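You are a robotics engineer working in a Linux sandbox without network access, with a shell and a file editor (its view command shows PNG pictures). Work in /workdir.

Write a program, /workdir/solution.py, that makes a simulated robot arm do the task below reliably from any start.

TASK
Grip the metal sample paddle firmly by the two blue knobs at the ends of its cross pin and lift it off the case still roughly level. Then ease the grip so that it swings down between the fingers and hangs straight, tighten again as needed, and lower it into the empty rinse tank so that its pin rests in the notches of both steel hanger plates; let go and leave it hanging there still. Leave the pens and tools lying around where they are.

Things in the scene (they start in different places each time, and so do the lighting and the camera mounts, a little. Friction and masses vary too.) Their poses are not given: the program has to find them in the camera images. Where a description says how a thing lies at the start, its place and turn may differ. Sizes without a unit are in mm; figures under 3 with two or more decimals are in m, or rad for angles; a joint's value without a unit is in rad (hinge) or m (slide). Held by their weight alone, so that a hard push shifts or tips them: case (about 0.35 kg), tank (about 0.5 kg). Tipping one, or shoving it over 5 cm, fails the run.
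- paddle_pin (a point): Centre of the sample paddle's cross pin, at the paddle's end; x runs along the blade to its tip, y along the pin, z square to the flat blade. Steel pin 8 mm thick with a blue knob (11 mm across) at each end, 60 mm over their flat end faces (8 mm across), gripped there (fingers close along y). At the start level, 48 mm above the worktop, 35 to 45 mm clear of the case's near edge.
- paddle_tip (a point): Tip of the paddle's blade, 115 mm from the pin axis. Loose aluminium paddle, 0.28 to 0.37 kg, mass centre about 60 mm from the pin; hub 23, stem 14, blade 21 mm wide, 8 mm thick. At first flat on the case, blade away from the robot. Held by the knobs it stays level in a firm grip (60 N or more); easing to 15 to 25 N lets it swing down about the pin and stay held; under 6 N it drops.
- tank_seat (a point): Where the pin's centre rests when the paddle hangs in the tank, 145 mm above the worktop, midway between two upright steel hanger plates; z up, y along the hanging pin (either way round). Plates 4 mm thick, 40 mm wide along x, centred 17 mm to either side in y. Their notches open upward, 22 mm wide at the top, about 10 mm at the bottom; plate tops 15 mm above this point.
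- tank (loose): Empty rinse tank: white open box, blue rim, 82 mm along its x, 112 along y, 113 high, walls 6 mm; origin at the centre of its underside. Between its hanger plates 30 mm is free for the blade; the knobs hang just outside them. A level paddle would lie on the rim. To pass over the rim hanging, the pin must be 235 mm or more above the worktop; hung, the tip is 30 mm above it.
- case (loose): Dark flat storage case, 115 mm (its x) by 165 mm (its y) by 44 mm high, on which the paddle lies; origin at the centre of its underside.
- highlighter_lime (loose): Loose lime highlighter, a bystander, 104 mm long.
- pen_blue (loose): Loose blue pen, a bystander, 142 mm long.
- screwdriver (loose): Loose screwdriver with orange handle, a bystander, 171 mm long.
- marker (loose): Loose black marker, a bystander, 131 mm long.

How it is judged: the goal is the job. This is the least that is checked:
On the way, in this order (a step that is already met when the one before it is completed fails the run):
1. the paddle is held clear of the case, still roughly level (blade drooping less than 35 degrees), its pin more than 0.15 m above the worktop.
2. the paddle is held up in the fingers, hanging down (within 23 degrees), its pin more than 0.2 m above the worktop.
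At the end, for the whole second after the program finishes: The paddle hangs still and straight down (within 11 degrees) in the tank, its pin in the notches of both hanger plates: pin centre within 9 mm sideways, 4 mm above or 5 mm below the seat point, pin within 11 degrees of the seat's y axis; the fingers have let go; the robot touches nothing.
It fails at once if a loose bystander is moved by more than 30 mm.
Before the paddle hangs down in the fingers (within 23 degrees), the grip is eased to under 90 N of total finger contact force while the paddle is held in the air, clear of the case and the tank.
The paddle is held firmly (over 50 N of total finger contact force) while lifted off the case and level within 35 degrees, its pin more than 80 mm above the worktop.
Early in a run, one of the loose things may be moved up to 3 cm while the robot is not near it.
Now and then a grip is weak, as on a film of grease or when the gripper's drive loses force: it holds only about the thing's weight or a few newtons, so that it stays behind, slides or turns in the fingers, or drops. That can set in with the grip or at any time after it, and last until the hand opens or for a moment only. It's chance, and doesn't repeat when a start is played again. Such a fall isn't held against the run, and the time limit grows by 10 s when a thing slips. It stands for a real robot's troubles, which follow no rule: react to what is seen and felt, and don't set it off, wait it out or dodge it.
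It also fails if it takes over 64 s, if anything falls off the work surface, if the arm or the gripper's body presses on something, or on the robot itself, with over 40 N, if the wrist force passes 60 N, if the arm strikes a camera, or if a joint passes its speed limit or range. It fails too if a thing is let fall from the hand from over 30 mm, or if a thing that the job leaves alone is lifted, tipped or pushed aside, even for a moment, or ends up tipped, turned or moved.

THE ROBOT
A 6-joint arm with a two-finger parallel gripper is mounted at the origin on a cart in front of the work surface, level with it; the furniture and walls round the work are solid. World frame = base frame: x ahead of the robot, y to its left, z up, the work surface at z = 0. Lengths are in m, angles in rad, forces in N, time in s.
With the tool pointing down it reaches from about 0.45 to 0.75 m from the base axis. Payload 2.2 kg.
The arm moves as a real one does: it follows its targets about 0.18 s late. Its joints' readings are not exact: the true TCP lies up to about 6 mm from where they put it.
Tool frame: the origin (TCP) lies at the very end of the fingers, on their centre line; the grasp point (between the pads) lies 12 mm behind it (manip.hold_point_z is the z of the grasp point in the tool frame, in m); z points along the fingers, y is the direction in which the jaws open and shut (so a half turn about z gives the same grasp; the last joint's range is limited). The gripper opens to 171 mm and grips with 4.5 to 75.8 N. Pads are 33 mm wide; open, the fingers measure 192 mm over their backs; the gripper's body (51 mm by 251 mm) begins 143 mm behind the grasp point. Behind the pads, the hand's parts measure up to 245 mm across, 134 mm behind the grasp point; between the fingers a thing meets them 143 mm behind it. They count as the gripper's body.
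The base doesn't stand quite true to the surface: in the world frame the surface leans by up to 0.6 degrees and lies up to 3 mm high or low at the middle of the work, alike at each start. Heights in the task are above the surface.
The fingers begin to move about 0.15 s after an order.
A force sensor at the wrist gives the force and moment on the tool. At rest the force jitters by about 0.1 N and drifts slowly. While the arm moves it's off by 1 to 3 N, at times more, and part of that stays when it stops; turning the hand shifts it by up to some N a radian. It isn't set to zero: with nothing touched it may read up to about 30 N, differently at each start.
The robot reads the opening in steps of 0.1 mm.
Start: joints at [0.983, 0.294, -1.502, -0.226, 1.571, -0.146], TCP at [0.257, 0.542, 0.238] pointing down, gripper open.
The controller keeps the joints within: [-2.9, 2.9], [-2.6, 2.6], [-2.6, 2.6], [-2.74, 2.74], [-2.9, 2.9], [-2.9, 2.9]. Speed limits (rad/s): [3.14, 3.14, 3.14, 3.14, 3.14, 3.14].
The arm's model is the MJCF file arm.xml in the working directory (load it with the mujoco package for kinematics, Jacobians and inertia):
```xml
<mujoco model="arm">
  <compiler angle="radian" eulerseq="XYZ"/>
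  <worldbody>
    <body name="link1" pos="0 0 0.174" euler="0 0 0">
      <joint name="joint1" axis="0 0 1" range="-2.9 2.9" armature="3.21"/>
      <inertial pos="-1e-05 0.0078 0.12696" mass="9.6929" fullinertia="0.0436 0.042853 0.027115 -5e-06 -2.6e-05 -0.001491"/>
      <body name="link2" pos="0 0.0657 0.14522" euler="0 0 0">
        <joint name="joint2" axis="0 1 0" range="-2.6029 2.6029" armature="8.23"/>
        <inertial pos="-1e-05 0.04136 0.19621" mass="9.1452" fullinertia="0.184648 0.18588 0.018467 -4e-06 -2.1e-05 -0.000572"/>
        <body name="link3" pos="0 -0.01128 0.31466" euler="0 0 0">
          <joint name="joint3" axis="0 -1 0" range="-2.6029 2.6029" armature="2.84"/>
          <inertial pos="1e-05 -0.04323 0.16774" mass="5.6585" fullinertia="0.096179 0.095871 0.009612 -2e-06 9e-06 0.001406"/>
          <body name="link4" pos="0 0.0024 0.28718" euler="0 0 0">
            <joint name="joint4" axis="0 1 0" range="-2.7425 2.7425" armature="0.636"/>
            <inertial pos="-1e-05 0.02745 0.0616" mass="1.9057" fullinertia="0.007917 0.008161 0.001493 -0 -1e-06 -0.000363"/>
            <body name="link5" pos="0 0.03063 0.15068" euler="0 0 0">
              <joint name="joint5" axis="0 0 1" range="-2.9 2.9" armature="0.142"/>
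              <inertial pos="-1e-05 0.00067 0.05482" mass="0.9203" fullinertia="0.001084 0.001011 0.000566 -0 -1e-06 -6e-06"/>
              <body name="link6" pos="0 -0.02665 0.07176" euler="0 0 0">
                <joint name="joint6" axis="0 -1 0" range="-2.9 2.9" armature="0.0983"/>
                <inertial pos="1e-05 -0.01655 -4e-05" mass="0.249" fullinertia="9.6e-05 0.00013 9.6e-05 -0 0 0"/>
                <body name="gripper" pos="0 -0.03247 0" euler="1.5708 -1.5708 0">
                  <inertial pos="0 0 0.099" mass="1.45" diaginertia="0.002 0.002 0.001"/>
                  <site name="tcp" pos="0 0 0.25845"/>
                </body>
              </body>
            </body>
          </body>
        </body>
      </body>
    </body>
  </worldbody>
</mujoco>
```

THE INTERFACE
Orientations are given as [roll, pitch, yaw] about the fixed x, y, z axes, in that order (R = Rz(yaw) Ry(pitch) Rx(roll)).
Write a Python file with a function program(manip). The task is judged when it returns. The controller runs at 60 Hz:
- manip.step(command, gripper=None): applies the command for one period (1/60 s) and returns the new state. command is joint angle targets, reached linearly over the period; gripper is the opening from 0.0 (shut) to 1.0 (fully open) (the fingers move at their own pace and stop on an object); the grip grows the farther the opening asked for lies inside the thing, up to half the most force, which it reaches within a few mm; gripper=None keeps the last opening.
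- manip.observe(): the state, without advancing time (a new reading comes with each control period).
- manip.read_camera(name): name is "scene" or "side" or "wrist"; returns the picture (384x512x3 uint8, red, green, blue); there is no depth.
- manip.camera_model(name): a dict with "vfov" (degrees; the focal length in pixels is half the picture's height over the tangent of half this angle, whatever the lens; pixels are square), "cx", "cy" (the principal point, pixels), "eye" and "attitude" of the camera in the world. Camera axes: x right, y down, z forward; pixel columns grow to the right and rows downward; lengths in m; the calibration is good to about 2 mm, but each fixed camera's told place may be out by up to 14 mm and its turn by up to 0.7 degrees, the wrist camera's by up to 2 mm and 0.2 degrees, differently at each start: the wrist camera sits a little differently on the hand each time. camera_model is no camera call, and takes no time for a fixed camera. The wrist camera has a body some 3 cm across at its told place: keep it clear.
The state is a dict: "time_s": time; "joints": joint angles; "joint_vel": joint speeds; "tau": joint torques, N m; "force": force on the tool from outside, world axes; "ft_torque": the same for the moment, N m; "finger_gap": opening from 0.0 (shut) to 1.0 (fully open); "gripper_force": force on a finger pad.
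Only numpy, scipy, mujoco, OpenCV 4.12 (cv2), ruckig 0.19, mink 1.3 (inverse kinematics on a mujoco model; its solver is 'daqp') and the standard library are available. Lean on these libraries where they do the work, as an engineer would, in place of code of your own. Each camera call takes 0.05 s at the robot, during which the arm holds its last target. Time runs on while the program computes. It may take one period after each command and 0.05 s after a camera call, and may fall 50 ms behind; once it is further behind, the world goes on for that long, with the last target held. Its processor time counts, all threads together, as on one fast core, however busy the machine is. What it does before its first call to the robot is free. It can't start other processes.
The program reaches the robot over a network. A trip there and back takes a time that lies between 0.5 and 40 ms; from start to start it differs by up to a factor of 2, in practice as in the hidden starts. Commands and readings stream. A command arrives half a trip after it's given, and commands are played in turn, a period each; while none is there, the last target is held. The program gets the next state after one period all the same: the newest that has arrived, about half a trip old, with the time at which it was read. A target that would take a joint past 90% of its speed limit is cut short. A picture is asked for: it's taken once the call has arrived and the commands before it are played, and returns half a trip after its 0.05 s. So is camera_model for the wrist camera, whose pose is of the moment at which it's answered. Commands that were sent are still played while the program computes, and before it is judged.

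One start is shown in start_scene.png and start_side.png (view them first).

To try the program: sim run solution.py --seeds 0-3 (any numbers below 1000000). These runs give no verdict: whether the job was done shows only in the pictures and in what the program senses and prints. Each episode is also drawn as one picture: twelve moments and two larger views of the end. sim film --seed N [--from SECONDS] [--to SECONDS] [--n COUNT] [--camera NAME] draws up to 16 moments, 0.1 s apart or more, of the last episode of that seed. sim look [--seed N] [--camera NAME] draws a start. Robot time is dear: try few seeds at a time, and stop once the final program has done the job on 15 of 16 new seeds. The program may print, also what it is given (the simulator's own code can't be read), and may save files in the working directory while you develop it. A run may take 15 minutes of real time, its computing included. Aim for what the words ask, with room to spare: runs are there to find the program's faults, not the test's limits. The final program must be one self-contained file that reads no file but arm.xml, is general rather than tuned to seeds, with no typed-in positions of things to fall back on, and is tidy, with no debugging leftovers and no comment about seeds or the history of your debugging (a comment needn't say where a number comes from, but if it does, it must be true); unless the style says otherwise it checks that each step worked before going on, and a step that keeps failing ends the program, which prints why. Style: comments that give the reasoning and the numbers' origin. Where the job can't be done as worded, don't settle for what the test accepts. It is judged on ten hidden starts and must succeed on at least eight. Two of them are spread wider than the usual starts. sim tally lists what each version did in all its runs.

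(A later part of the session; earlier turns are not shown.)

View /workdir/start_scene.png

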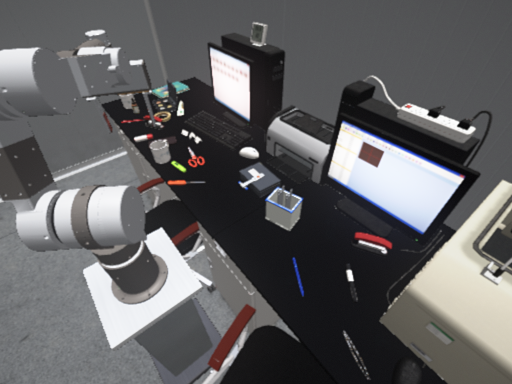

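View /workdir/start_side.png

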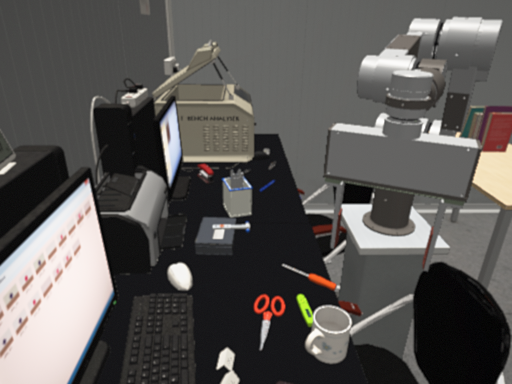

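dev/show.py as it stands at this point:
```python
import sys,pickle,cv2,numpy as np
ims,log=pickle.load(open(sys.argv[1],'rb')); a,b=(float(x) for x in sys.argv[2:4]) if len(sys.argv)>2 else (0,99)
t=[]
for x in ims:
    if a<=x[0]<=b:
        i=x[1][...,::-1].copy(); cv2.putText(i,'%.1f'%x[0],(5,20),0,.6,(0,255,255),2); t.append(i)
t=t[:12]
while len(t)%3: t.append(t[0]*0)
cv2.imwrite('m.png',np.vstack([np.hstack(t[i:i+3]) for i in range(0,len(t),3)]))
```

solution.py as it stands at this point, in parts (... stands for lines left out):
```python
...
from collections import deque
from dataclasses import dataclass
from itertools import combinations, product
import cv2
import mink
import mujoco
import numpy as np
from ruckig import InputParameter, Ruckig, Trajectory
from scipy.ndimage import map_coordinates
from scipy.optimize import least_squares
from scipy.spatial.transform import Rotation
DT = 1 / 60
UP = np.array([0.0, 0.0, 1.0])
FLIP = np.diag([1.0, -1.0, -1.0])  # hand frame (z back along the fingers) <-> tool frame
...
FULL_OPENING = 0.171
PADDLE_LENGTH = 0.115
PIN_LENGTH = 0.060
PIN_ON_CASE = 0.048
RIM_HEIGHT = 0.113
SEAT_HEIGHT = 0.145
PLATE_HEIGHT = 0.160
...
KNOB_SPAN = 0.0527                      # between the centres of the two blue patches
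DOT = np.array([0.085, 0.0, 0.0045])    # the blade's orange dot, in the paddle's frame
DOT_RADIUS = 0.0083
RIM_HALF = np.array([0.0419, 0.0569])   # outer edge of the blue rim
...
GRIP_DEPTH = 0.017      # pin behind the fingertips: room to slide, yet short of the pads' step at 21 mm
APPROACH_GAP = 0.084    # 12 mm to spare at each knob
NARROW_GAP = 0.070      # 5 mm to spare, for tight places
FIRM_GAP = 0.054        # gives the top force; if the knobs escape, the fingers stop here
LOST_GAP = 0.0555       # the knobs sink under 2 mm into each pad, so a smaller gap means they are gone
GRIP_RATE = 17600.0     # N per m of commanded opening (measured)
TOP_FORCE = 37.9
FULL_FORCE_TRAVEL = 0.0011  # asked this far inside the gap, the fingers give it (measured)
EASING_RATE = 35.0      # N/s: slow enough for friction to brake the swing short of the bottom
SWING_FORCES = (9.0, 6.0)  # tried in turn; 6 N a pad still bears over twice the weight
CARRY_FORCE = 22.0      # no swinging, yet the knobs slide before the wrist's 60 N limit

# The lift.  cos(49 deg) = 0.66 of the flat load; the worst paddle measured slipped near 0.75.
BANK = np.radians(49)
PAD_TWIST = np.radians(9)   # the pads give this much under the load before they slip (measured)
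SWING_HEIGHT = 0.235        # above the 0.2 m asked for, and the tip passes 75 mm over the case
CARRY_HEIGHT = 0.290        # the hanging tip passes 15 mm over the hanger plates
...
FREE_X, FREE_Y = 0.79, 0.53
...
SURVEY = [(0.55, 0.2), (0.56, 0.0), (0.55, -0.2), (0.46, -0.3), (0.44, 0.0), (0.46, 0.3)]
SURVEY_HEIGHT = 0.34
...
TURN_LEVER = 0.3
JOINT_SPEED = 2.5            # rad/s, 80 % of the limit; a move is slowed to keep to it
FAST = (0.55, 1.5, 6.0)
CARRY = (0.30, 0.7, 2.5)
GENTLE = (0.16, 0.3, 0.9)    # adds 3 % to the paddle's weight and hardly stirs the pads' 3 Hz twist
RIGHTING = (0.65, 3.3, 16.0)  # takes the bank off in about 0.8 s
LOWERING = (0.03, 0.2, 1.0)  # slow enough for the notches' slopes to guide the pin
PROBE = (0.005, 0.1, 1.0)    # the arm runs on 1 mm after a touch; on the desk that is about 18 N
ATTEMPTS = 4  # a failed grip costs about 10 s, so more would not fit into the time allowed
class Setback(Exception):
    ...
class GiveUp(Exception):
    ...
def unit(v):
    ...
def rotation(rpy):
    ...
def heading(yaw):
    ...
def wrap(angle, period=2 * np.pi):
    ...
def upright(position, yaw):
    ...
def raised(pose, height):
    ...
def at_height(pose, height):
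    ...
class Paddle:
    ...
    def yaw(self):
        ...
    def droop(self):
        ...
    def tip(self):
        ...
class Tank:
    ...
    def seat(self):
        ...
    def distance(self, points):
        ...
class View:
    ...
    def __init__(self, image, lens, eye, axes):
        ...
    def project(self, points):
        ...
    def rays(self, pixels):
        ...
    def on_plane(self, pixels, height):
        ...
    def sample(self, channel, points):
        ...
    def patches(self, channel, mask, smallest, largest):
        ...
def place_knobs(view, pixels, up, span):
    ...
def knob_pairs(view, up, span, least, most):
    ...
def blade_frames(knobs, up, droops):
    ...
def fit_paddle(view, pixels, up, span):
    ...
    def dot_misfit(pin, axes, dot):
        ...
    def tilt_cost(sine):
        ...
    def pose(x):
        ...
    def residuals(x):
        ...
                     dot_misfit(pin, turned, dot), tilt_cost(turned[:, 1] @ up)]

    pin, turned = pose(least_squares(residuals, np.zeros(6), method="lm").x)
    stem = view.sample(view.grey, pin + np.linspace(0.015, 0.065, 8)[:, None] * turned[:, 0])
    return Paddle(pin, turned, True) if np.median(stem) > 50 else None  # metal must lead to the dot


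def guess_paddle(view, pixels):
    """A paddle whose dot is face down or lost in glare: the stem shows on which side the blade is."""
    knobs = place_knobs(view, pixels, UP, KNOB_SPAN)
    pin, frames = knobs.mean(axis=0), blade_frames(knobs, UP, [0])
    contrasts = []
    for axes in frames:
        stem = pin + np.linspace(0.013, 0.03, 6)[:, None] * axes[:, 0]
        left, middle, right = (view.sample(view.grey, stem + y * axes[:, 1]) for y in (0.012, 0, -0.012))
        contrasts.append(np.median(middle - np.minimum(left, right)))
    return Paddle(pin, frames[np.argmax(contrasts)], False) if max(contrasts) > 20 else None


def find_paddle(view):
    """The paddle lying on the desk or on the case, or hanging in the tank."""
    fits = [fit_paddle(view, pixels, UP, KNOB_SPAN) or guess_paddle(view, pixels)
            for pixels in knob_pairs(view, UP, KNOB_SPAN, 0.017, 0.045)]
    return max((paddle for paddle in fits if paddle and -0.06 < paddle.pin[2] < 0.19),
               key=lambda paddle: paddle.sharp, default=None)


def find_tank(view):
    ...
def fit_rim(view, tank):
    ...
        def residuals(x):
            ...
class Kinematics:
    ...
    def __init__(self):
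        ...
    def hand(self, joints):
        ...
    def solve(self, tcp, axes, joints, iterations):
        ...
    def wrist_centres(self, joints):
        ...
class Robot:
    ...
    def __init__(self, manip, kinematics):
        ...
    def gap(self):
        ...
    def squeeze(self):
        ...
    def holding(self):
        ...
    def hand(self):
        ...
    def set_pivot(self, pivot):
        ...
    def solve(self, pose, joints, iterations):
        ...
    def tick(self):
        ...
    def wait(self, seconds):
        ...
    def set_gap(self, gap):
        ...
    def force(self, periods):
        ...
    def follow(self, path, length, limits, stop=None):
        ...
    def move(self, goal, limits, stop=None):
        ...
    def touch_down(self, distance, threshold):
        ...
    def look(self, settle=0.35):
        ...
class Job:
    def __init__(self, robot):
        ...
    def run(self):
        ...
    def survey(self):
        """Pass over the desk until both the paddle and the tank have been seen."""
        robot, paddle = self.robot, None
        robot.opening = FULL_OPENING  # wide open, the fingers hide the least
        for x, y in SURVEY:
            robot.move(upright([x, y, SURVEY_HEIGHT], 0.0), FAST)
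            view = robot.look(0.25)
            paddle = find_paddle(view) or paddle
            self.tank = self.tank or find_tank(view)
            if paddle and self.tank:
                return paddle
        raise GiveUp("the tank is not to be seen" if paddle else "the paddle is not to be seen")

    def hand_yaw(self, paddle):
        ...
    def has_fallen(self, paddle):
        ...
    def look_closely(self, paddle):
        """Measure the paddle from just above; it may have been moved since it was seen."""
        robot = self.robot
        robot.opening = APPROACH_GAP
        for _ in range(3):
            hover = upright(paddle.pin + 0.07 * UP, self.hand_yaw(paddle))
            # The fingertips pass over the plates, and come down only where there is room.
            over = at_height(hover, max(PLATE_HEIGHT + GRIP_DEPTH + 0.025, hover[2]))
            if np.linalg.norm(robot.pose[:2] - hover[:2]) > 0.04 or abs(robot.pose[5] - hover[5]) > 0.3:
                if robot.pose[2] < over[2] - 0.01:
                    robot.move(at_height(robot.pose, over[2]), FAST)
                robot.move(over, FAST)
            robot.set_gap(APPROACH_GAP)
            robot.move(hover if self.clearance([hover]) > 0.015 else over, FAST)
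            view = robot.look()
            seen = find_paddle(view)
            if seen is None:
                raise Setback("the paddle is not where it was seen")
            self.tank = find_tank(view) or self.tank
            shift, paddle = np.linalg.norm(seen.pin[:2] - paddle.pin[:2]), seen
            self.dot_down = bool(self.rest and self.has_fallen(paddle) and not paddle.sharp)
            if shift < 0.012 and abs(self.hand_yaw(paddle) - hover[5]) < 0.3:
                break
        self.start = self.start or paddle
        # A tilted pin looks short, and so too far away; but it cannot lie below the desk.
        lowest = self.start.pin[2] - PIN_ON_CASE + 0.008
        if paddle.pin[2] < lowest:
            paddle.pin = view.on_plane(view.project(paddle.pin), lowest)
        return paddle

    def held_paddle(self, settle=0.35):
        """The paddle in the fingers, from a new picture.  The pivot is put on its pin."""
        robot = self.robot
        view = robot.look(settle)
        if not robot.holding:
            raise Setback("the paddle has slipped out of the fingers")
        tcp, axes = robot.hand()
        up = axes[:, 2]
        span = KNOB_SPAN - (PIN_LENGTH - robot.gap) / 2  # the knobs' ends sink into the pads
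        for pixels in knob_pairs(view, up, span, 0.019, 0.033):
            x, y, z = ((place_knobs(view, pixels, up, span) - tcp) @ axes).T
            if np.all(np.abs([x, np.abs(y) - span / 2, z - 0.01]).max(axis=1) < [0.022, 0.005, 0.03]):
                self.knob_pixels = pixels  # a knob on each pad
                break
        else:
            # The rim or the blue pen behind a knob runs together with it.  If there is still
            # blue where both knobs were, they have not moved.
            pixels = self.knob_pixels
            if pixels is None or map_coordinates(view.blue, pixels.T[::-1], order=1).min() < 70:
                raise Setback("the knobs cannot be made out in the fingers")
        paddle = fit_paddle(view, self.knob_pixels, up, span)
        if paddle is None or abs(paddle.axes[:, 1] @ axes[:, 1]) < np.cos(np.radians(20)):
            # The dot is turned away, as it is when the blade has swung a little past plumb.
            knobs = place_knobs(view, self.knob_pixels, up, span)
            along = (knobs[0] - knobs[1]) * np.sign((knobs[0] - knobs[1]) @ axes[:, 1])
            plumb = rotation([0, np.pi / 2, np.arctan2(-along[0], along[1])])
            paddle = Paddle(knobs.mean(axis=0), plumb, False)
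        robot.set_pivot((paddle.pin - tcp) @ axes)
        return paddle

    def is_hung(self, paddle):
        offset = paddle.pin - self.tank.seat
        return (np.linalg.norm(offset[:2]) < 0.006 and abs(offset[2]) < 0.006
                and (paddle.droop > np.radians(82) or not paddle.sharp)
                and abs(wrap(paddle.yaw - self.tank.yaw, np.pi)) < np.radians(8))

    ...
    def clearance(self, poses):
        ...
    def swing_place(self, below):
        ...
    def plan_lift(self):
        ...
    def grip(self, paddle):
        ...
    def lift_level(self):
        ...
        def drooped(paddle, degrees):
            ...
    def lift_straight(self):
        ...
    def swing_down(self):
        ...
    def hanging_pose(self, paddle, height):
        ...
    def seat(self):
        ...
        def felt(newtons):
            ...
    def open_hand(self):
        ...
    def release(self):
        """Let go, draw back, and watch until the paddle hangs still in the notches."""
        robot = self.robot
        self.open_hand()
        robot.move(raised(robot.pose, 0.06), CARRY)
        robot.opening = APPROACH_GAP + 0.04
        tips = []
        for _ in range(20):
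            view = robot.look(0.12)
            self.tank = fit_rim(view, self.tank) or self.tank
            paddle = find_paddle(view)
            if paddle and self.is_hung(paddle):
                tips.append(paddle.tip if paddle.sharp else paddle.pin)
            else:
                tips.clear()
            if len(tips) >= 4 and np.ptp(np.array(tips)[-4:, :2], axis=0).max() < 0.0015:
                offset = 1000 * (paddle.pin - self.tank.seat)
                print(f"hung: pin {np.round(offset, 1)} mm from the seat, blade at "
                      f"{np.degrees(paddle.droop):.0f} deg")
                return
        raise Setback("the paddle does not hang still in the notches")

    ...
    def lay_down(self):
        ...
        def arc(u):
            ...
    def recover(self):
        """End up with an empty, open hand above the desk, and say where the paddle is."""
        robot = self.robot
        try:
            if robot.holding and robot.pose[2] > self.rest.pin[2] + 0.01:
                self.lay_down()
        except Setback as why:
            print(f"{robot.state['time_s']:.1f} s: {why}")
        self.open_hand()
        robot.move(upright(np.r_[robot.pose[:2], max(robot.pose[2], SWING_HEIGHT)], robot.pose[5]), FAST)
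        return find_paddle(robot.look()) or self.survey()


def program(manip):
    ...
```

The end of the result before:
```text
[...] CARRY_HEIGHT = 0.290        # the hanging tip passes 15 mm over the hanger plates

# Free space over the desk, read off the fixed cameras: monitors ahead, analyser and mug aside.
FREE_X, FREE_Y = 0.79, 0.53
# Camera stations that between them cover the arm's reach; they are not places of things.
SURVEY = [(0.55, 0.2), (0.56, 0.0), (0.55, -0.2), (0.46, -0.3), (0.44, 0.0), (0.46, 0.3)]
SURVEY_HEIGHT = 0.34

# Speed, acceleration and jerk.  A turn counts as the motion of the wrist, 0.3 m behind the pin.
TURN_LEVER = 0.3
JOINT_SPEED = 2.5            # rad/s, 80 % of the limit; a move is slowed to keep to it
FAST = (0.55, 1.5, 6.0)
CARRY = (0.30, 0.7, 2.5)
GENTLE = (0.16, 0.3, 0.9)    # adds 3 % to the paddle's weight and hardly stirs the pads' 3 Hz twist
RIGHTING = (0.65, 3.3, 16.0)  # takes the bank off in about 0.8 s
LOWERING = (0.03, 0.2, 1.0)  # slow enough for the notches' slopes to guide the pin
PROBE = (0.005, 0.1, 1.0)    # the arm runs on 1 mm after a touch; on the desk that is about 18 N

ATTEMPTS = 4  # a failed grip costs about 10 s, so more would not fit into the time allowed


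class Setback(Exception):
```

```bash
cd /workdir && cat dev/trials.txt | head -30; python - <<'EOF'
import pickle,glob,numpy as np
for f in sorted(glob.glob('/workdir/data/r*.pkl'))+sorted(glob.glob('/workdir/data/p[2-8]*.pkl')):
    d=pickle.load(open(f,'rb')); log=d[1]
    g=np.array([l[2]['finger_gap']*171 for l in log]); F=np.array([l[2]['gripper_force'] for l in log])
    t=np.array([l[2]['time_s'] for l in log])
    best=None
    for i in range(len(F)-30):
        w=F[i:i+30]
        if w.min()>1 and np.ptp(w)<1.0 and 56<g[i]<61:
            if best is None or w.mean()<best[0]: best=(w.mean(),t[i])
    print(f[14:],best and np.round(best,1))
EOF
```

```text
[(56,0,-48)]
r12_182.pkl [11.7 15.1]
r13_45.pkl [ 4.  15.2]
r14_123.pkl [37.9 13.8]
r15_123.pkl [ 9.2 16.3]
r16_911.pkl [ 9.1 15.6]
r17_411.pkl [ 9.  14.9]
r18_454.pkl [ 9.1 31.4]
r19_45.pkl [ 9.  15.7]
r20_411.pkl [37.9 11.6]
r21_45.pkl [ 9.  15.7]
r22_411.pkl [ 3.7 40.5]
r23_45.pkl [ 9.  15.7]
r24_411.pkl [ 9.  26.8]
r25_45.pkl [ 6.4 32.2]
r26_45.pkl [ 8.9 30.2]
p2.pkl [ 2.2 16.6]
p3.pkl [ 3.1 39.2]
p4.pkl [37.9 35.9]
p5_4296.pkl [37.9 13. ]
p5_4553.pkl [37.7 13.6]
p5_4659.pkl [37.8 11.7]
p5_4763.pkl [37.8 13.6]
p5_5134.pkl [37.8 11.6]
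p6.pkl [37.9 38.6]
p7.pkl [37.9 27.5]
p8.pkl [37.9 38.4]
```

```bash
cd /workdir && python - <<'EOF'
s=open('solution.py').read()
a="SWING_FORCES = (9.0, 6.0)  # tried in turn; 6 N a pad still bears over twice the weight"
assert a in s
s=s.replace(a,"SWING_FORCES = (9.0, 7.0)  # tried in turn; 9 N stops it some 6 degrees short of plumb, under 6 N it may drop")
open('solution.py','w').write(s)
EOF
sim run solution.py --seeds 100-103 2>&1 | tail -60
```

```text
seed 100: ran (30.12 s)
  peaks (forces smoothed over 0.04 s; joint_speed as a share of its limit): {'wrist_N': 5.03, 'joint_speed': 0.52}
  printed:
    lifted: pin at 0.234 m, blade drooping -2 deg
    eased to 8.9 N a pad: hanging at 83 deg
    lowered: pin +1.2 mm from the seat's height
    hung: pin [0.  0.  0.8] mm from the seat, blade at 90 deg
seed 101: ran (30.26 s)
  peaks (forces smoothed over 0.04 s; joint_speed as a share of its limit): {'wrist_N': 5.12, 'joint_speed': 0.53}
  printed:
    lifted: pin at 0.234 m, blade drooping -3 deg
    eased to 7.1 N a pad: hanging at 81 deg
    lowered: pin +0.0 mm from the seat's height
    hung: pin [0.3 0.  0. ] mm from the seat, blade at 90 deg
seed 102: ran (29.26 s)
  peaks (forces smoothed over 0.04 s; joint_speed as a share of its limit): {'wrist_N': 6.49, 'joint_speed': 0.63}
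  printed:
    lifted: pin at 0.235 m, blade drooping 0 deg
    eased to 8.8 N a pad: hanging at 84 deg
    lowered: pin -0.2 mm from the seat's height
    hung: pin [-0.2 -0.  -0.7] mm from the seat, blade at 90 deg
seed 103: ran (45.98 s)
  peaks (forces smoothed over 0.04 s; joint_speed as a share of its limit): {'wrist_N': 5.51, 'joint_speed': 0.65}
  printed:
    lifted: pin at 0.235 m, blade drooping 5 deg
    eased to 9.2 N a pad: hanging at 84 deg
    lowered: pin +0.5 mm from the seat's height
    34.4 s: the paddle does not hang still in the notches
    stopped: the paddle is not to be seen
seed 100 drawn, picture: /workdir/pics/film_39_100.png
seed 101 drawn, picture: /workdir/pics/film_39_101.png
seed 102 drawn, picture: /workdir/pics/film_39_102.png
seed 103 drawn, picture: /workdir/pics/film_39_103.png
4 run
```

View /workdir/pics/film_39_103.png

```bash
cd /workdir && sim film --seed 103 --from 25 --to 34 --n 12 --camera wrist
```

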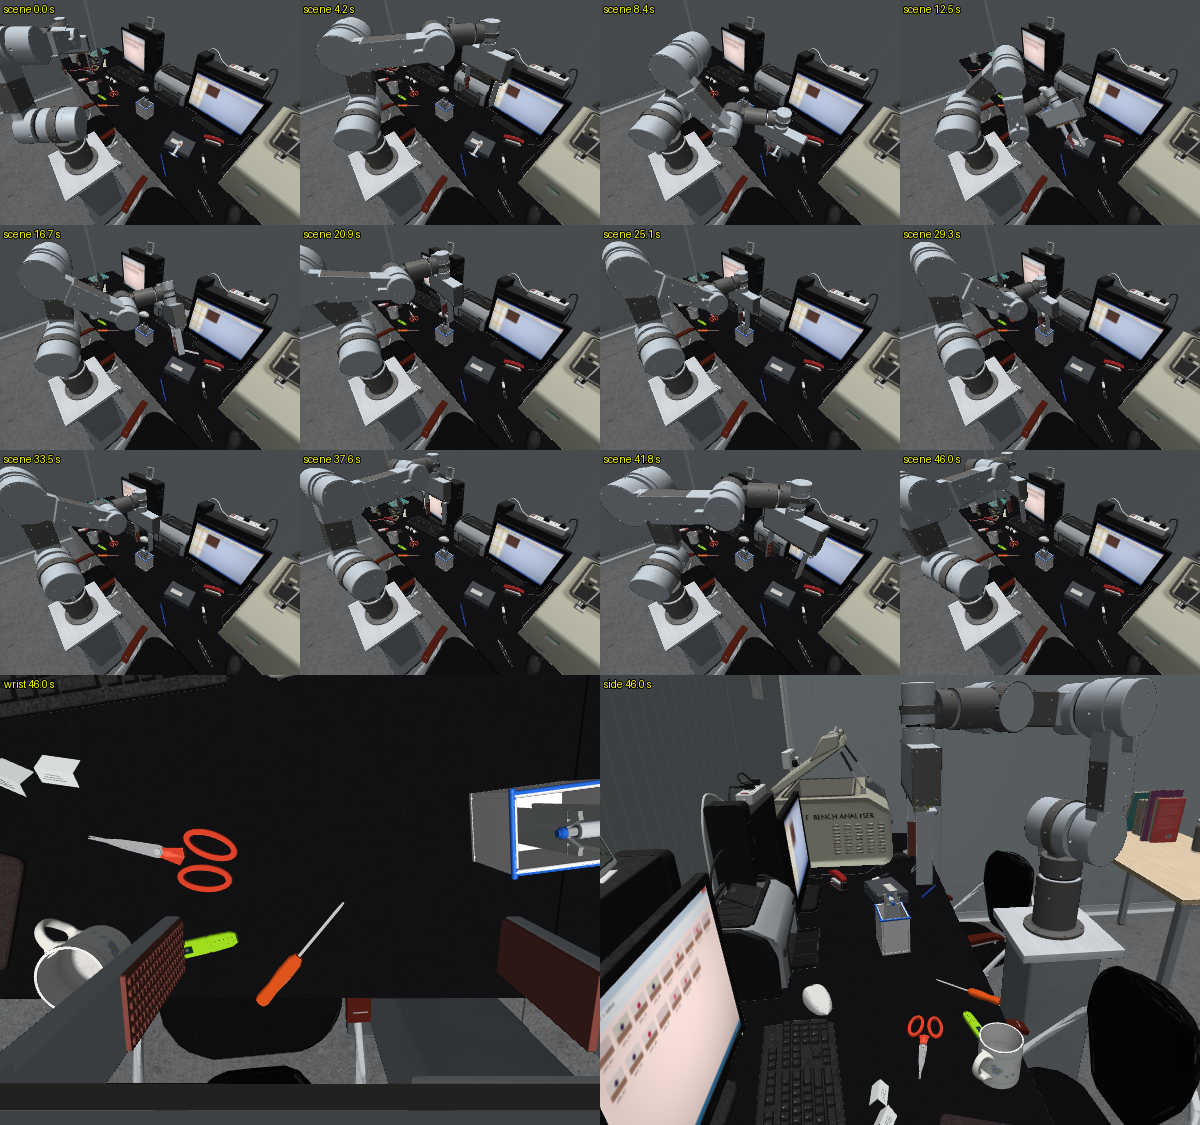

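```text
picture: /workdir/pics/part_4_103.png
```

View /workdir/pics/part_4_103.png

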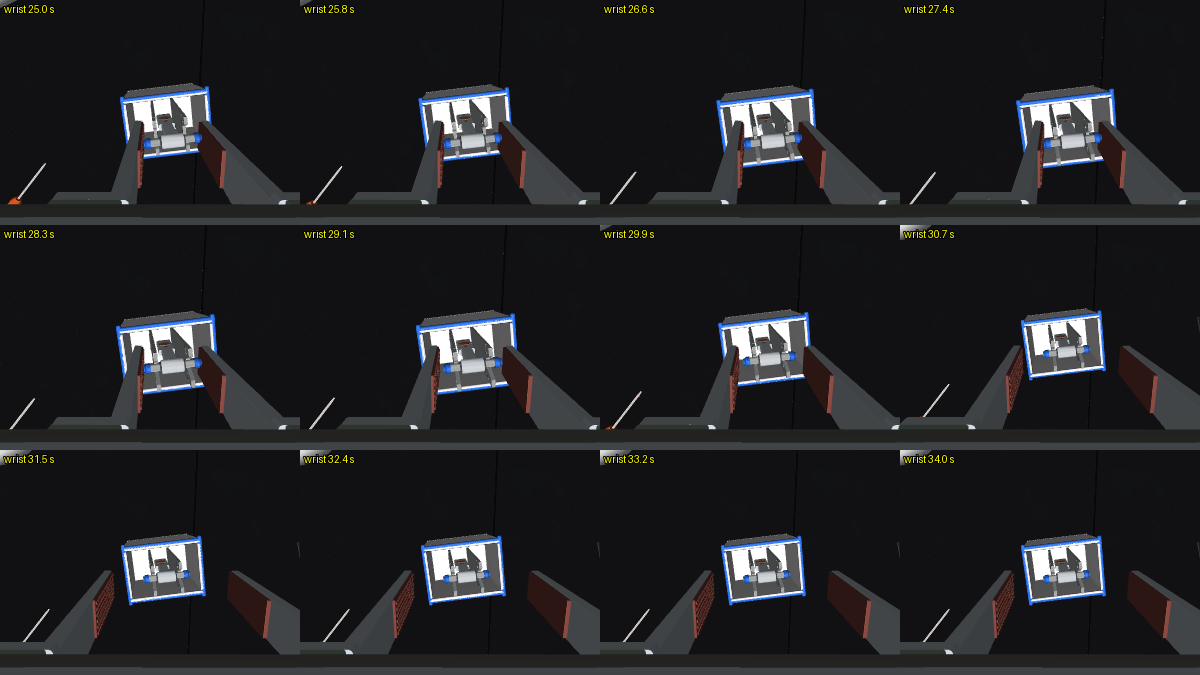

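```bash
cd /workdir && sim film --seed 103 --from 32 --to 32.05 --n 1 --camera wrist; ls -t pics | head -2; python -c "
import cv2,glob,os
f=max(glob.glob('pics/*'),key=os.path.getmtime); print(f,cv2.imread(f).shape)"; cat dev/off5.py
```

```text
picture: /workdir/pics/part_5_103.png
part_5_103.png
part_4_103.png
pics/part_5_103.png (450, 1200, 3)
import sys,pickle,glob,time; sys.path.insert(0,'.')
import solution as S
from solution import *
np.set_printoptions(precision=1,suppress=True,linewidth=170)
f=lambda p:p and '%s yaw %.1f droop %.1f lean %.1f %s'%(p.pin*1000,*np.degrees([p.yaw,p.droop,np.arcsin(p.axes[2,1])]),'' if p.sharp else 'BLUNT')
class R: pass
for fn in sys.argv[1:]:
    ims,log=pickle.load(open(glob.glob('data/'+fn+'_*')[0],'rb')); T=np.array([l[2]['time_s'] for l in log])
    r=R(); j=Job(r)
    for t,im,lens,eye,axes,hand in ims:
        v=View(im,lens,eye,axes); st=log[np.abs(T-t).argmin()][2]; t0=time.time()
        if st['gripper_force']>.3:
            r.look=lambda s:v; r.holding=True; r.hand=lambda:hand; r.gap=st['finger_gap']*.171; r.set_pivot=lambda p:setattr(r,'pivot',p)
            try: p=j.held_paddle(); print(fn,'%.1f held'%t,f(p),r.pivot*1000,'%.3f'%(time.time()-t0))
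            except Setback as e: print(fn,t,e)
        else: print(fn,'%.1f free'%t,f(find_paddle(v)),'%.3f'%(time.time()-t0))
```

```bash
cd /workdir && cat > dev/edit11.py <<'EOF'
s=open('solution.py').read()
def rep(a,b,n=1):
    global s
    assert s.count(a)==n,(s.count(a),a)
    s=s.replace(a,b)
def between(a,b,new):
    global s
    i=s.index(a); j=s.index(b,i)
    s=s[:i]+new+s[j:]
between('def guess_paddle(','    pin, frames = knobs.mean','''def plumb_paddle(knobs):
    """A paddle that is known to hang, from its knobs alone (the left one first)."""
    along = knobs[0] - knobs[1]
    return Paddle(knobs.mean(axis=0), rotation([0, np.pi / 2, np.arctan2(-along[0], along[1])]), False)


def guess_paddle(view, pixels, tank):
    """A paddle whose dot is face down, in shadow or lost in glare."""
    knobs = place_knobs(view, pixels, UP, KNOB_SPAN)
    if tank and np.linalg.norm(knobs.mean(axis=0) - tank.seat) < 0.02:
        return plumb_paddle(knobs)  # lying on the rim instead, it would show its dot in full light
    # Elsewhere the bright stem shows on which side of the pin the blade is.
''')
rep('def find_paddle(view):','def find_paddle(view, tank):')
rep('or guess_paddle(view, pixels)\n','or guess_paddle(view, pixels, tank)\n')
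rep('''            paddle = find_paddle(view) or paddle
            self.tank = self.tank or find_tank(view)
''','''            self.tank = self.tank or find_tank(view)
            paddle = find_paddle(view, self.tank) or paddle
''')
rep('''            seen = find_paddle(view)
            if seen is None:
                raise Setback("the paddle is not where it was seen")
            self.tank = find_tank(view) or self.tank
''','''            self.tank = find_tank(view) or self.tank
            seen = find_paddle(view, self.tank)
            if seen is None:
                raise Setback("the paddle is not where it was seen")
''')
rep('paddle = find_paddle(view)\n','paddle = find_paddle(view, self.tank)\n')
rep('find_paddle(robot.look())','find_paddle(robot.look(), self.tank)')
between('            along = (knobs[0] - knobs[1]) * np.sign','        robot.set_pivot((paddle.pin','''            paddle = plumb_paddle(knobs[np.argsort(-knobs @ axes[:, 1])])
''')
rep("(paddle.droop > np.radians(82) or not paddle.sharp)","paddle.droop > np.radians(82)")
open('solution.py','w').write(s)
EOF
python dev/edit11.py && sed -i 's/find_paddle(v)/find_paddle(v,find_tank(v))/' dev/off5.py && sed -n '/^def plumb_paddle/,/^def find_tank/p' solution.py && python dev/off5.py r26 | tail -14 && sim run dev/wrap.py --seeds 103 | tail -30
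```

```text
def plumb_paddle(knobs):
    """A paddle that is known to hang, from its knobs alone (the left one first)."""
    along = knobs[0] - knobs[1]
    return Paddle(knobs.mean(axis=0), rotation([0, np.pi / 2, np.arctan2(-along[0], along[1])]), False)


def guess_paddle(view, pixels, tank):
    """A paddle whose dot is face down, in shadow or lost in glare."""
    knobs = place_knobs(view, pixels, UP, KNOB_SPAN)
    if tank and np.linalg.norm(knobs.mean(axis=0) - tank.seat) < 0.02:
        return plumb_paddle(knobs)  # lying on the rim instead, it would show its dot in full light
    # Elsewhere the bright stem shows on which side of the pin the blade is.
    pin, frames = knobs.mean(axis=0), blade_frames(knobs, UP, [0])
    contrasts = []
    for axes in frames:
        stem = pin + np.linspace(0.013, 0.03, 6)[:, None] * axes[:, 0]
        left, middle, right = (view.sample(view.grey, stem + y * axes[:, 1]) for y in (0.012, 0, -0.012))
        contrasts.append(np.median(middle - np.minimum(left, right)))
    return Paddle(pin, frames[np.argmax(contrasts)], False) if max(contrasts) > 20 else None


def find_paddle(view, tank):
    """The paddle lying on the desk or on the case, or hanging in the tank."""
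    fits = [fit_paddle(view, pixels, UP, KNOB_SPAN) or guess_paddle(view, pixels, tank)
            for pixels in knob_pairs(view, UP, KNOB_SPAN, 0.017, 0.045)]
    return max((paddle for paddle in fits if paddle and -0.06 < paddle.pin[2] < 0.19),
               key=lambda paddle: paddle.sharp, default=None)


def find_tank(view):
r26 16.1 held [540.2 144.9 234.4] yaw 7.2 droop 84.2 lean -0.4  [-0.9 -1.4 14.4] 0.008
r26 17.3 free [415.2 133.8   6.5] yaw 1.3 droop 2.9 lean 3.0  0.026
r26 18.8 free [414.9 134.1   5.4] yaw 1.3 droop 3.6 lean -0.1  0.025
r26 21.1 free [416.1 134.    8.2] yaw 1.0 droop 7.1 lean 0.5  0.024
r26 26.9 held [416.4 132.6   7.7] yaw 1.9 droop 3.8 lean 0.4  [ 0.7 -1.3  7.8] 0.009
r26 30.5 held [415.6 132.6 232.7] yaw 3.0 droop 84.4 lean -0.1  [-0.6 -1.4  5.5] 0.009
r26 31.7 held [415.3 132.6 289.3] yaw 3.0 droop 85.2 lean -0.0  [-0.6 -1.4  5.4] 0.009
r26 33.8 held [ 505.2 -106.1  291.5] yaw -20.1 droop 88.8 lean -0.0  [-0.8 -1.4  5.3] 0.007
r26 36.7 held [ 552.  -126.   174.6] yaw -20.5 droop 89.1 lean 0.0  [-0.5 -1.4  5.7] 0.008
r26 41.0 held [ 552.1 -125.8  145.3] yaw -20.2 droop 89.9 lean 0.0  [-0.7 -1.4  5.8] 0.008
r26 42.6 free [ 551.7 -125.7  145.3] yaw -20.1 droop 89.9 lean 0.1  0.038
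r26 42.9 free [ 552.2 -125.8  145.5] yaw -20.3 droop 89.8 lean 0.1  0.038
r26 43.1 free [ 552.1 -125.8  145.4] yaw -20.3 droop 89.8 lean 0.1  0.038
r26 43.3 free [ 552.1 -125.8  145.3] yaw -20.3 droop 89.8 lean 0.1  0.037
seed 103: ran (32.38 s)
  peaks (forces smoothed over 0.04 s; joint_speed as a share of its limit): {'wrist_N': 5.51, 'joint_speed': 0.65}
  printed:
    4.6 survey done [ 420.3 -332.5   46.7] [16.   1.4] tank [525.7  71.1 115.9] 7.5
    6.9 look_closely done [ 422.4 -331.9   48.4] [16.1  1.6] tank [525.7  71.1 115.9] 7.5
      8.7 held z 0.049 droop 0.9 lean 0.0 pivot [ 0.2 -1.8 17.2] gap 58.8 F 37.9 rpy [ 0.   0.  16.1]
    8.7 grip done None
      12.3 held z 0.123 droop 23.4 lean -43.3 pivot [-0.4 -2.  16.5] gap 58.8 F 37.9 rpy [-45.   13.   16.1]
      15.2 held z 0.235 droop 4.5 lean -49.5 pivot [-0.3 -2.  15.8] gap 58.8 F 37.9 rpy [-49.   -5.9 -27.4]
    lifted: pin at 0.235 m, blade drooping 5 deg
    16.2 lift_level done None
      18.3 held z 0.236 droop 83.9 lean 0.5 pivot [-0.3 -1.6 17.1] gap 59.3 F 9.2 rpy [  0.  -10.5 -27.4]
    eased to 9.2 N a pad: hanging at 84 deg
    18.3 swing_down done None
      19.5 held z 0.289 droop 82.8 lean 0.5 pivot [-0.6 -1.7 16.5] gap 58.8 F 22.1 rpy [  0.  -10.5 -27.4]
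      21.8 held z 0.292 droop 88.9 lean -0.5 pivot [-0.8 -1.8 16. ] gap 58.8 F 22.0 rpy [-1.3 -3.3  0.8]
      24.7 held z 0.175 droop 89.2 lean 0.7 pivot [-0.8 -1.8 16.1] gap 58.8 F 22.0 rpy [-0.6 -1.3  0.7]
      28.8 held z 0.145 droop 88.6 lean -1.4 pivot [-0.9 -1.8 15.8] gap 58.8 F 22.0 rpy [-1.7 -2.2  0.8]
    lowered: pin +0.5 mm from the seat's height
    28.8 seat done True
    hung: pin [-0.3 -0.1  0. ] mm from the seat, blade at 90 deg
    31.1 release done None
    /workdir/data/r27_203.pkl
seed 103 drawn, picture: /workdir/pics/film_40_103.png
1 run
```

```bash
cd /workdir && python dev/off5.py r27 && python dev/show.py data/r27_203.pkl 24 31 >/dev/null
```

View /workdir/m.png

```text
r27 1.8 free None 0.033
r27 3.2 free None 0.031
r27 4.6 free [ 420.3 -332.5   46.7] yaw 16.0 droop 1.4 lean -0.1  0.039
r27 6.9 free [ 422.4 -331.9   48.4] yaw 16.1 droop 1.6 lean 0.2  0.027
r27 8.7 held [ 423.1 -333.8   48.8] yaw 17.3 droop 0.9 lean 0.0  [ 0.2 -1.8 17.2] 0.010
r27 12.3 held [ 449.3 -326.8  123.3] yaw 31.8 droop 23.4 lean -43.3  [-0.4 -2.  16.5] 0.009
r27 15.2 held [ 481.7 -285.6  234.6] yaw -31.0 droop 4.5 lean -49.5  [-0.3 -2.  15.8] 0.010
r27 18.3 held [ 481.9 -285.1  235.9] yaw -20.5 droop 83.9 lean 0.5  [-0.3 -1.6 17.1] 0.011
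r27 19.5 held [ 481.4 -285.   288.6] yaw -20.5 droop 82.8 lean 0.5  [-0.6 -1.7 16.5] 0.012
r27 21.8 held [475.5  70.  292.5] yaw 7.6 droop 88.9 lean -0.5  [-0.8 -1.8 16. ] 0.008
r27 24.7 held [512.   59.7 175.1] yaw 7.5 droop 89.2 lean 0.7  [-0.8 -1.8 16.1] 0.008
r27 28.8 held [512.3  59.3 145.4] yaw 7.9 droop 88.6 lean -1.4  [-0.9 -1.8 15.8] 0.008
r27 30.4 free None 0.022
r27 30.6 free [512.2  59.3 145.7] yaw -172.4 droop 90.0 lean 0.0 BLUNT 0.035
r27 30.9 free [512.1  59.3 145.6] yaw -172.3 droop 90.0 lean 0.0 BLUNT 0.034
r27 31.1 free [512.1  59.4 145.5] yaw -172.3 droop 90.0 lean 0.0 BLUNT 0.034
```

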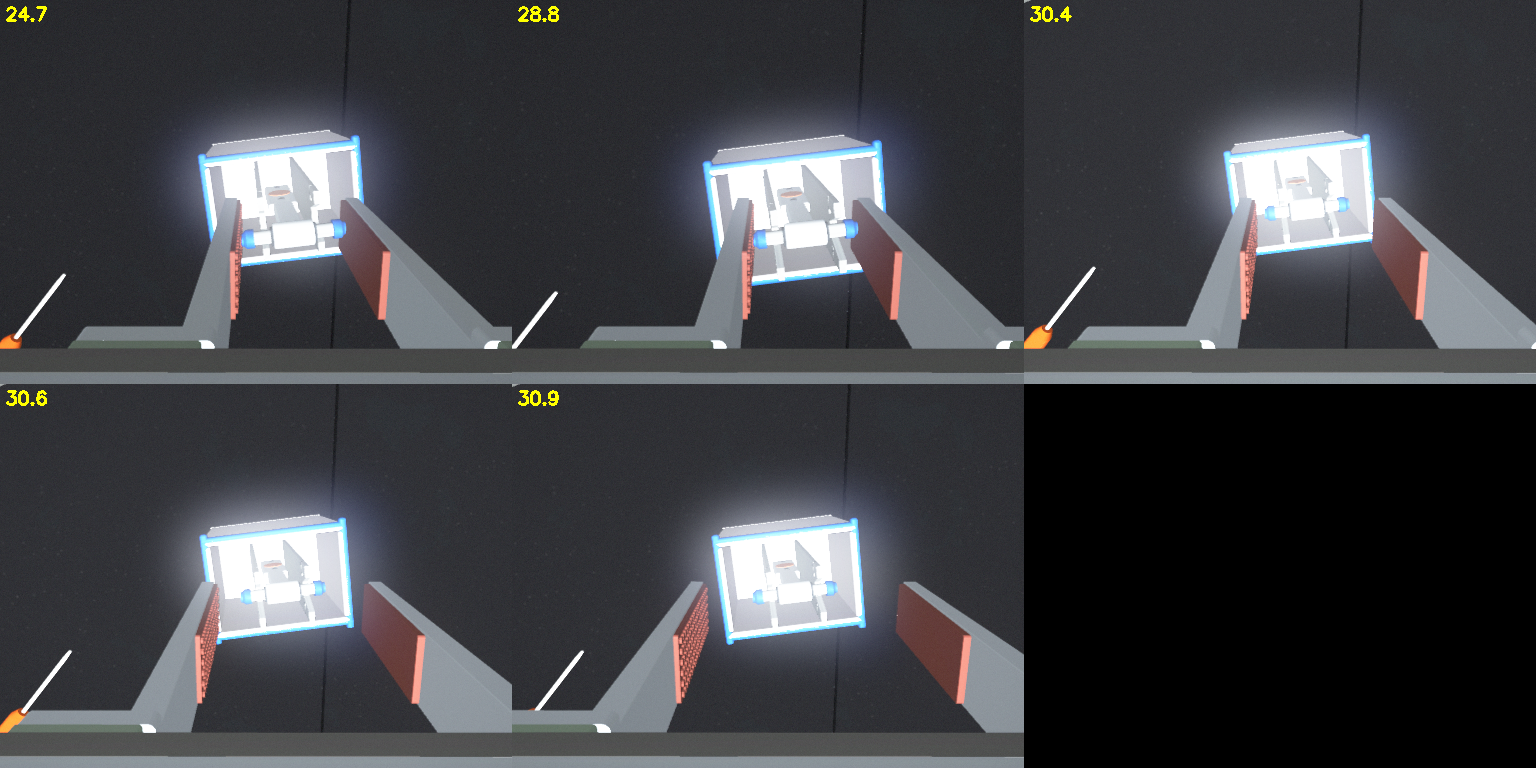

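```bash
cd /workdir && cat > dev/glare.py <<'EOF'
import sys,pickle,glob; sys.path.insert(0,'.')
from solution import *
np.set_printoptions(precision=3,suppress=True,linewidth=170)
for fn in sys.argv[1:]:
    ims,log=pickle.load(open(glob.glob('data/'+fn+'_*')[0],'rb'))
    for t,im,lens,eye,axes,hand in ims[-8:]:
        v=View(im,lens,eye,axes); tk=find_tank(v)
        P=v.patches(v.blue,v.blue>70,15,500)
        out=[]
        for px in knob_pairs(v,UP,KNOB_SPAN,0.005,0.06):
            ar=[p[1] for p in P if any(np.allclose(p[0],q) for q in px)]
            out.append((map_coordinates(v.blue,px.T[::-1],order=1).round(),np.array(ar)/np.sum((px[0]-px[1])**2)))
        rim=None
        if tk:
            ax=rotation([0,0,tk.yaw]); o=np.arange(-.006,.009,.0005)
            r=[v.sample(v.blue,tk.rim+(RIM_HALF[a]+o)[:,None]*s*ax[:,a]) for a,s in((0,1),(0,-1),(1,1),(1,-1))]
            rim=[(int(x.max()),int(x[-3:].mean())) for x in r]
        print(fn,'%.1f'%t,'bg',int(np.median(v.grey)),out,rim)
EOF
python dev/glare.py r27 r26 r18 r17 r16
```

```text
r27 19.5 bg 67 [(array([100.,  90.], dtype=float32), array([0.027, 0.026]))] None
r27 21.8 bg 50 [(array([138., 135.], dtype=float32), array([0.027, 0.026]))] [(90, 13), (57, 18), (103, 15), (124, 15)]
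r27 24.7 bg 46 [(array([126., 117.], dtype=float32), array([0.027, 0.026]))] [(103, 10), (151, 10), (146, 20), (152, 20)]
r27 28.8 bg 46 [(array([125., 115.], dtype=float32), array([0.026, 0.026]))] None
r27 30.4 bg 54 [(array([79., 71.], dtype=float32), array([0.027, 0.024]))] None
r27 30.6 bg 53 [(array([83., 70.], dtype=float32), array([0.028, 0.025]))] [(92, 16), (140, 18), (18, 16), (126, 19)]
r27 30.9 bg 52 [(array([83., 71.], dtype=float32), array([0.028, 0.025]))] [(100, 13), (142, 16), (116, 16), (126, 14)]
r27 31.1 bg 52 [(array([83., 72.], dtype=float32), array([0.028, 0.025]))] [(95, 15), (137, 18), (110, 14), (126, 14)]
r26 31.7 bg 46 [(array([185., 162.], dtype=float32), array([0.026, 0.026]))] None
r26 33.8 bg 36 [(array([191., 182.], dtype=float32), array([0.026, 0.025]))] [(186, 4), (189, 4), (157, 4), (185, 3)]
r26 36.7 bg 47 [(array([184., 172.], dtype=float32), array([0.026, 0.025])), (array([184., 184.], dtype=float32), array([0.027, 0.008])), (array([172., 186.], dtype=float32), array([0.029, 0.01 ])), (array([186., 184.], dtype=float32), array([0.011, 0.01 ]))] [(189, -1), (151, 6), (161, 6), (189, 7)]
r26 41.0 bg 47 [(array([185., 170.], dtype=float32), array([0.026, 0.026])), (array([185., 188.], dtype=float32), array([0.023, 0.006])), (array([170., 188.], dtype=float32), array([0.022, 0.005])), (array([188., 188.], dtype=float32), array([0.006, 0.007]))] [(187, 0), (189, 5), (165, 7), (190, 5)]
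r26 42.6 bg 47 [(array([182., 171.], dtype=float32), array([0.027, 0.027])), (array([182., 190.], dtype=float32), array([0.059, 0.044])), (array([182., 187.], dtype=float32), array([0.021, 0.01 ])), (array([171., 190.], dtype=float32), array([0.057, 0.043]))] [(188, 0), (191, 5), (158, 6), (195, 5)]
r26 42.9 bg 47 [(array([183., 171.], dtype=float32), array([0.027, 0.027])), (array([183., 188.], dtype=float32), array([0.017, 0.014]))] [(183, -1), (182, 6), (159, 7), (192, 6)]
r26 43.1 bg 47 [(array([181., 172.], dtype=float32), array([0.027, 0.027]))] [(182, -1), (191, 3), (165, 7), (190, 5)]
r26 43.3 bg 47 [(array([183., 173.], dtype=float32), array([0.028, 0.027]))] [(182, 0), (195, 5), (164, 6), (189, 3)]
r18 35.0 bg 37 [(array([195., 191.], dtype=float32), array([0.026, 0.026]))] [(193, 3), (193, 4), (188, 3), (191, 4)]
r18 38.0 bg 42 [(array([195., 187.], dtype=float32), array([0.026, 0.026])), (array([195., 195.], dtype=float32), array([0.027, 0.01 ])), (array([187., 192.], dtype=float32), array([0.029, 0.008])), (array([192., 195.], dtype=float32), array([0.01 , 0.013]))] [(194, 4), (193, 4), (191, 3), (194, 4)]
r18 38.1 bg 41 [(array([195., 191.], dtype=float32), array([0.026, 0.025])), (array([195., 198.], dtype=float32), array([0.027, 0.007])), (array([191., 196.], dtype=float32), array([0.029, 0.006])), (array([196., 198.], dtype=float32), array([0.007, 0.01 ]))] [(196, 2), (196, 3), (194, 2), (196, 5)]
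r18 41.6 bg 47 [(array([191., 183.], dtype=float32), array([0.026, 0.026])), (array([191., 192.], dtype=float32), array([0.023, 0.007])), (array([191., 175.], dtype=float32), array([0.007, 0.011])), (array([183., 193.], dtype=float32), array([0.055, 0.048])), (array([183., 191.], dtype=float32), array([0.021, 0.007])), (array([191., 192.], dtype=float32), array([0.008, 0.008]))] None
r18 43.3 bg 43 [(array([193., 189.], dtype=float32), array([0.027, 0.026]))] [(193, 5), (198, 5), (193, 3), (195, 3)]
r18 43.5 bg 43 [(array([195., 191.], dtype=float32), array([0.027, 0.026])), (array([195., 170.], dtype=float32), array([0.005, 0.012]))] [(187, 5), (192, 4), (190, 4), (194, 4)]
r18 43.7 bg 43 [(array([193., 190.], dtype=float32), array([0.027, 0.026]))] [(191, 4), (194, 5), (191, 4), (194, 4)]
r18 43.9 bg 41 [(array([190., 191.], dtype=float32), array([0.026, 0.026]))] [(193, 4), (194, 5), (195, 4), (200, 3)]
r17 18.9 bg 35 [(array([175., 176.], dtype=float32), array([0.025, 0.024]))] [(171, 3), (179, 1), (171, 3), (177, 2)]
r17 22.0 bg 35 [(array([171., 177.], dtype=float32), array([0.024, 0.024])), (array([171., 160.], dtype=float32), array([0.028, 0.011])), (array([177., 183.], dtype=float32), array([0.025, 0.007])), (array([183., 160.], dtype=float32), array([0.008, 0.012]))] [(171, -5), (183, 4), (188, 5), (42, 2)]
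r17 22.1 bg 35 [(array([170., 177.], dtype=float32), array([0.024, 0.024])), (array([170., 189.], dtype=float32), array([0.027, 0.008])), (array([177., 182.], dtype=float32), array([0.025, 0.005])), (array([182., 189.], dtype=float32), array([0.006, 0.009]))] [(172, -4), (183, 4), (181, 3), (43, 5)]
r17 25.5 bg 35 [(array([171., 177.], dtype=float32), array([0.025, 0.024])), (array([171., 182.], dtype=float32), array([0.057, 0.048])), (array([171., 189.], dtype=float32), array([0.02 , 0.007])), (array([177., 188.], dtype=float32), array([0.021, 0.006])), (array([177., 182.], dtype=float32), array([0.055, 0.048])), (array([188., 189.], dtype=float32), array([0.007, 0.008]))] [(175, -2), (184, 3), (185, 3), (8, 2)]
r17 27.3 bg 36 [(array([176., 170.], dtype=float32), array([0.026, 0.026]))] [(172, -2), (181, 4), (185, 4), (182, 6)]
r17 27.5 bg 36 [(array([177., 170.], dtype=float32), array([0.026, 0.026]))] [(172, -3), (183, 3), (179, 3), (188, 4)]
r17 27.7 bg 36 [(array([175., 171.], dtype=float32), array([0.026, 0.026]))] [(173, -2), (184, 4), (175, 3), (189, 2)]
r17 27.9 bg 35 [(array([174., 170.], dtype=float32), array([0.026, 0.026]))] [(172, -3), (179, 4), (187, 3), (185, 5)]
r16 19.5 bg 45 [(array([171., 163.], dtype=float32), array([0.025, 0.025]))] [(157, 6), (146, 11), (162, 9), (163, 6)]
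r16 22.6 bg 48 [(array([140., 130.], dtype=float32), array([0.026, 0.025]))] [(135, -2), (154, 16), (156, 11), (161, 8)]
r16 22.7 bg 48 [(array([139., 131.], dtype=float32), array([0.026, 0.025]))] None
r16 26.1 bg 45 [(array([144., 136.], dtype=float32), array([0.026, 0.025])), (array([144., 155.], dtype=float32), array([0.059, 0.047])), (array([144., 169.], dtype=float32), array([0.022, 0.007])), (array([136., 163.], dtype=float32), array([0.02 , 0.007])), (array([136., 155.], dtype=float32), array([0.051, 0.042])), (array([163., 169.], dtype=float32), array([0.008, 0.008]))] None
r16 27.9 bg 64 [(array([83., 79.], dtype=float32), array([0.026, 0.024]))] [(107, 0), (120, 7), (130, 9), (131, 17)]
r16 28.1 bg 59 [(array([93., 86.], dtype=float32), array([0.027, 0.025]))] [(117, 0), (127, 7), (10, 9), (143, 19)]
r16 28.4 bg 59 [(array([94., 86.], dtype=float32), array([0.027, 0.025]))] [(115, 0), (129, 9), (129, 7), (143, 17)]
r16 28.6 bg 59 [(array([94., 89.], dtype=float32), array([0.027, 0.025]))] [(116, 0), (128, 8), (129, 8), (141, 15)]
```

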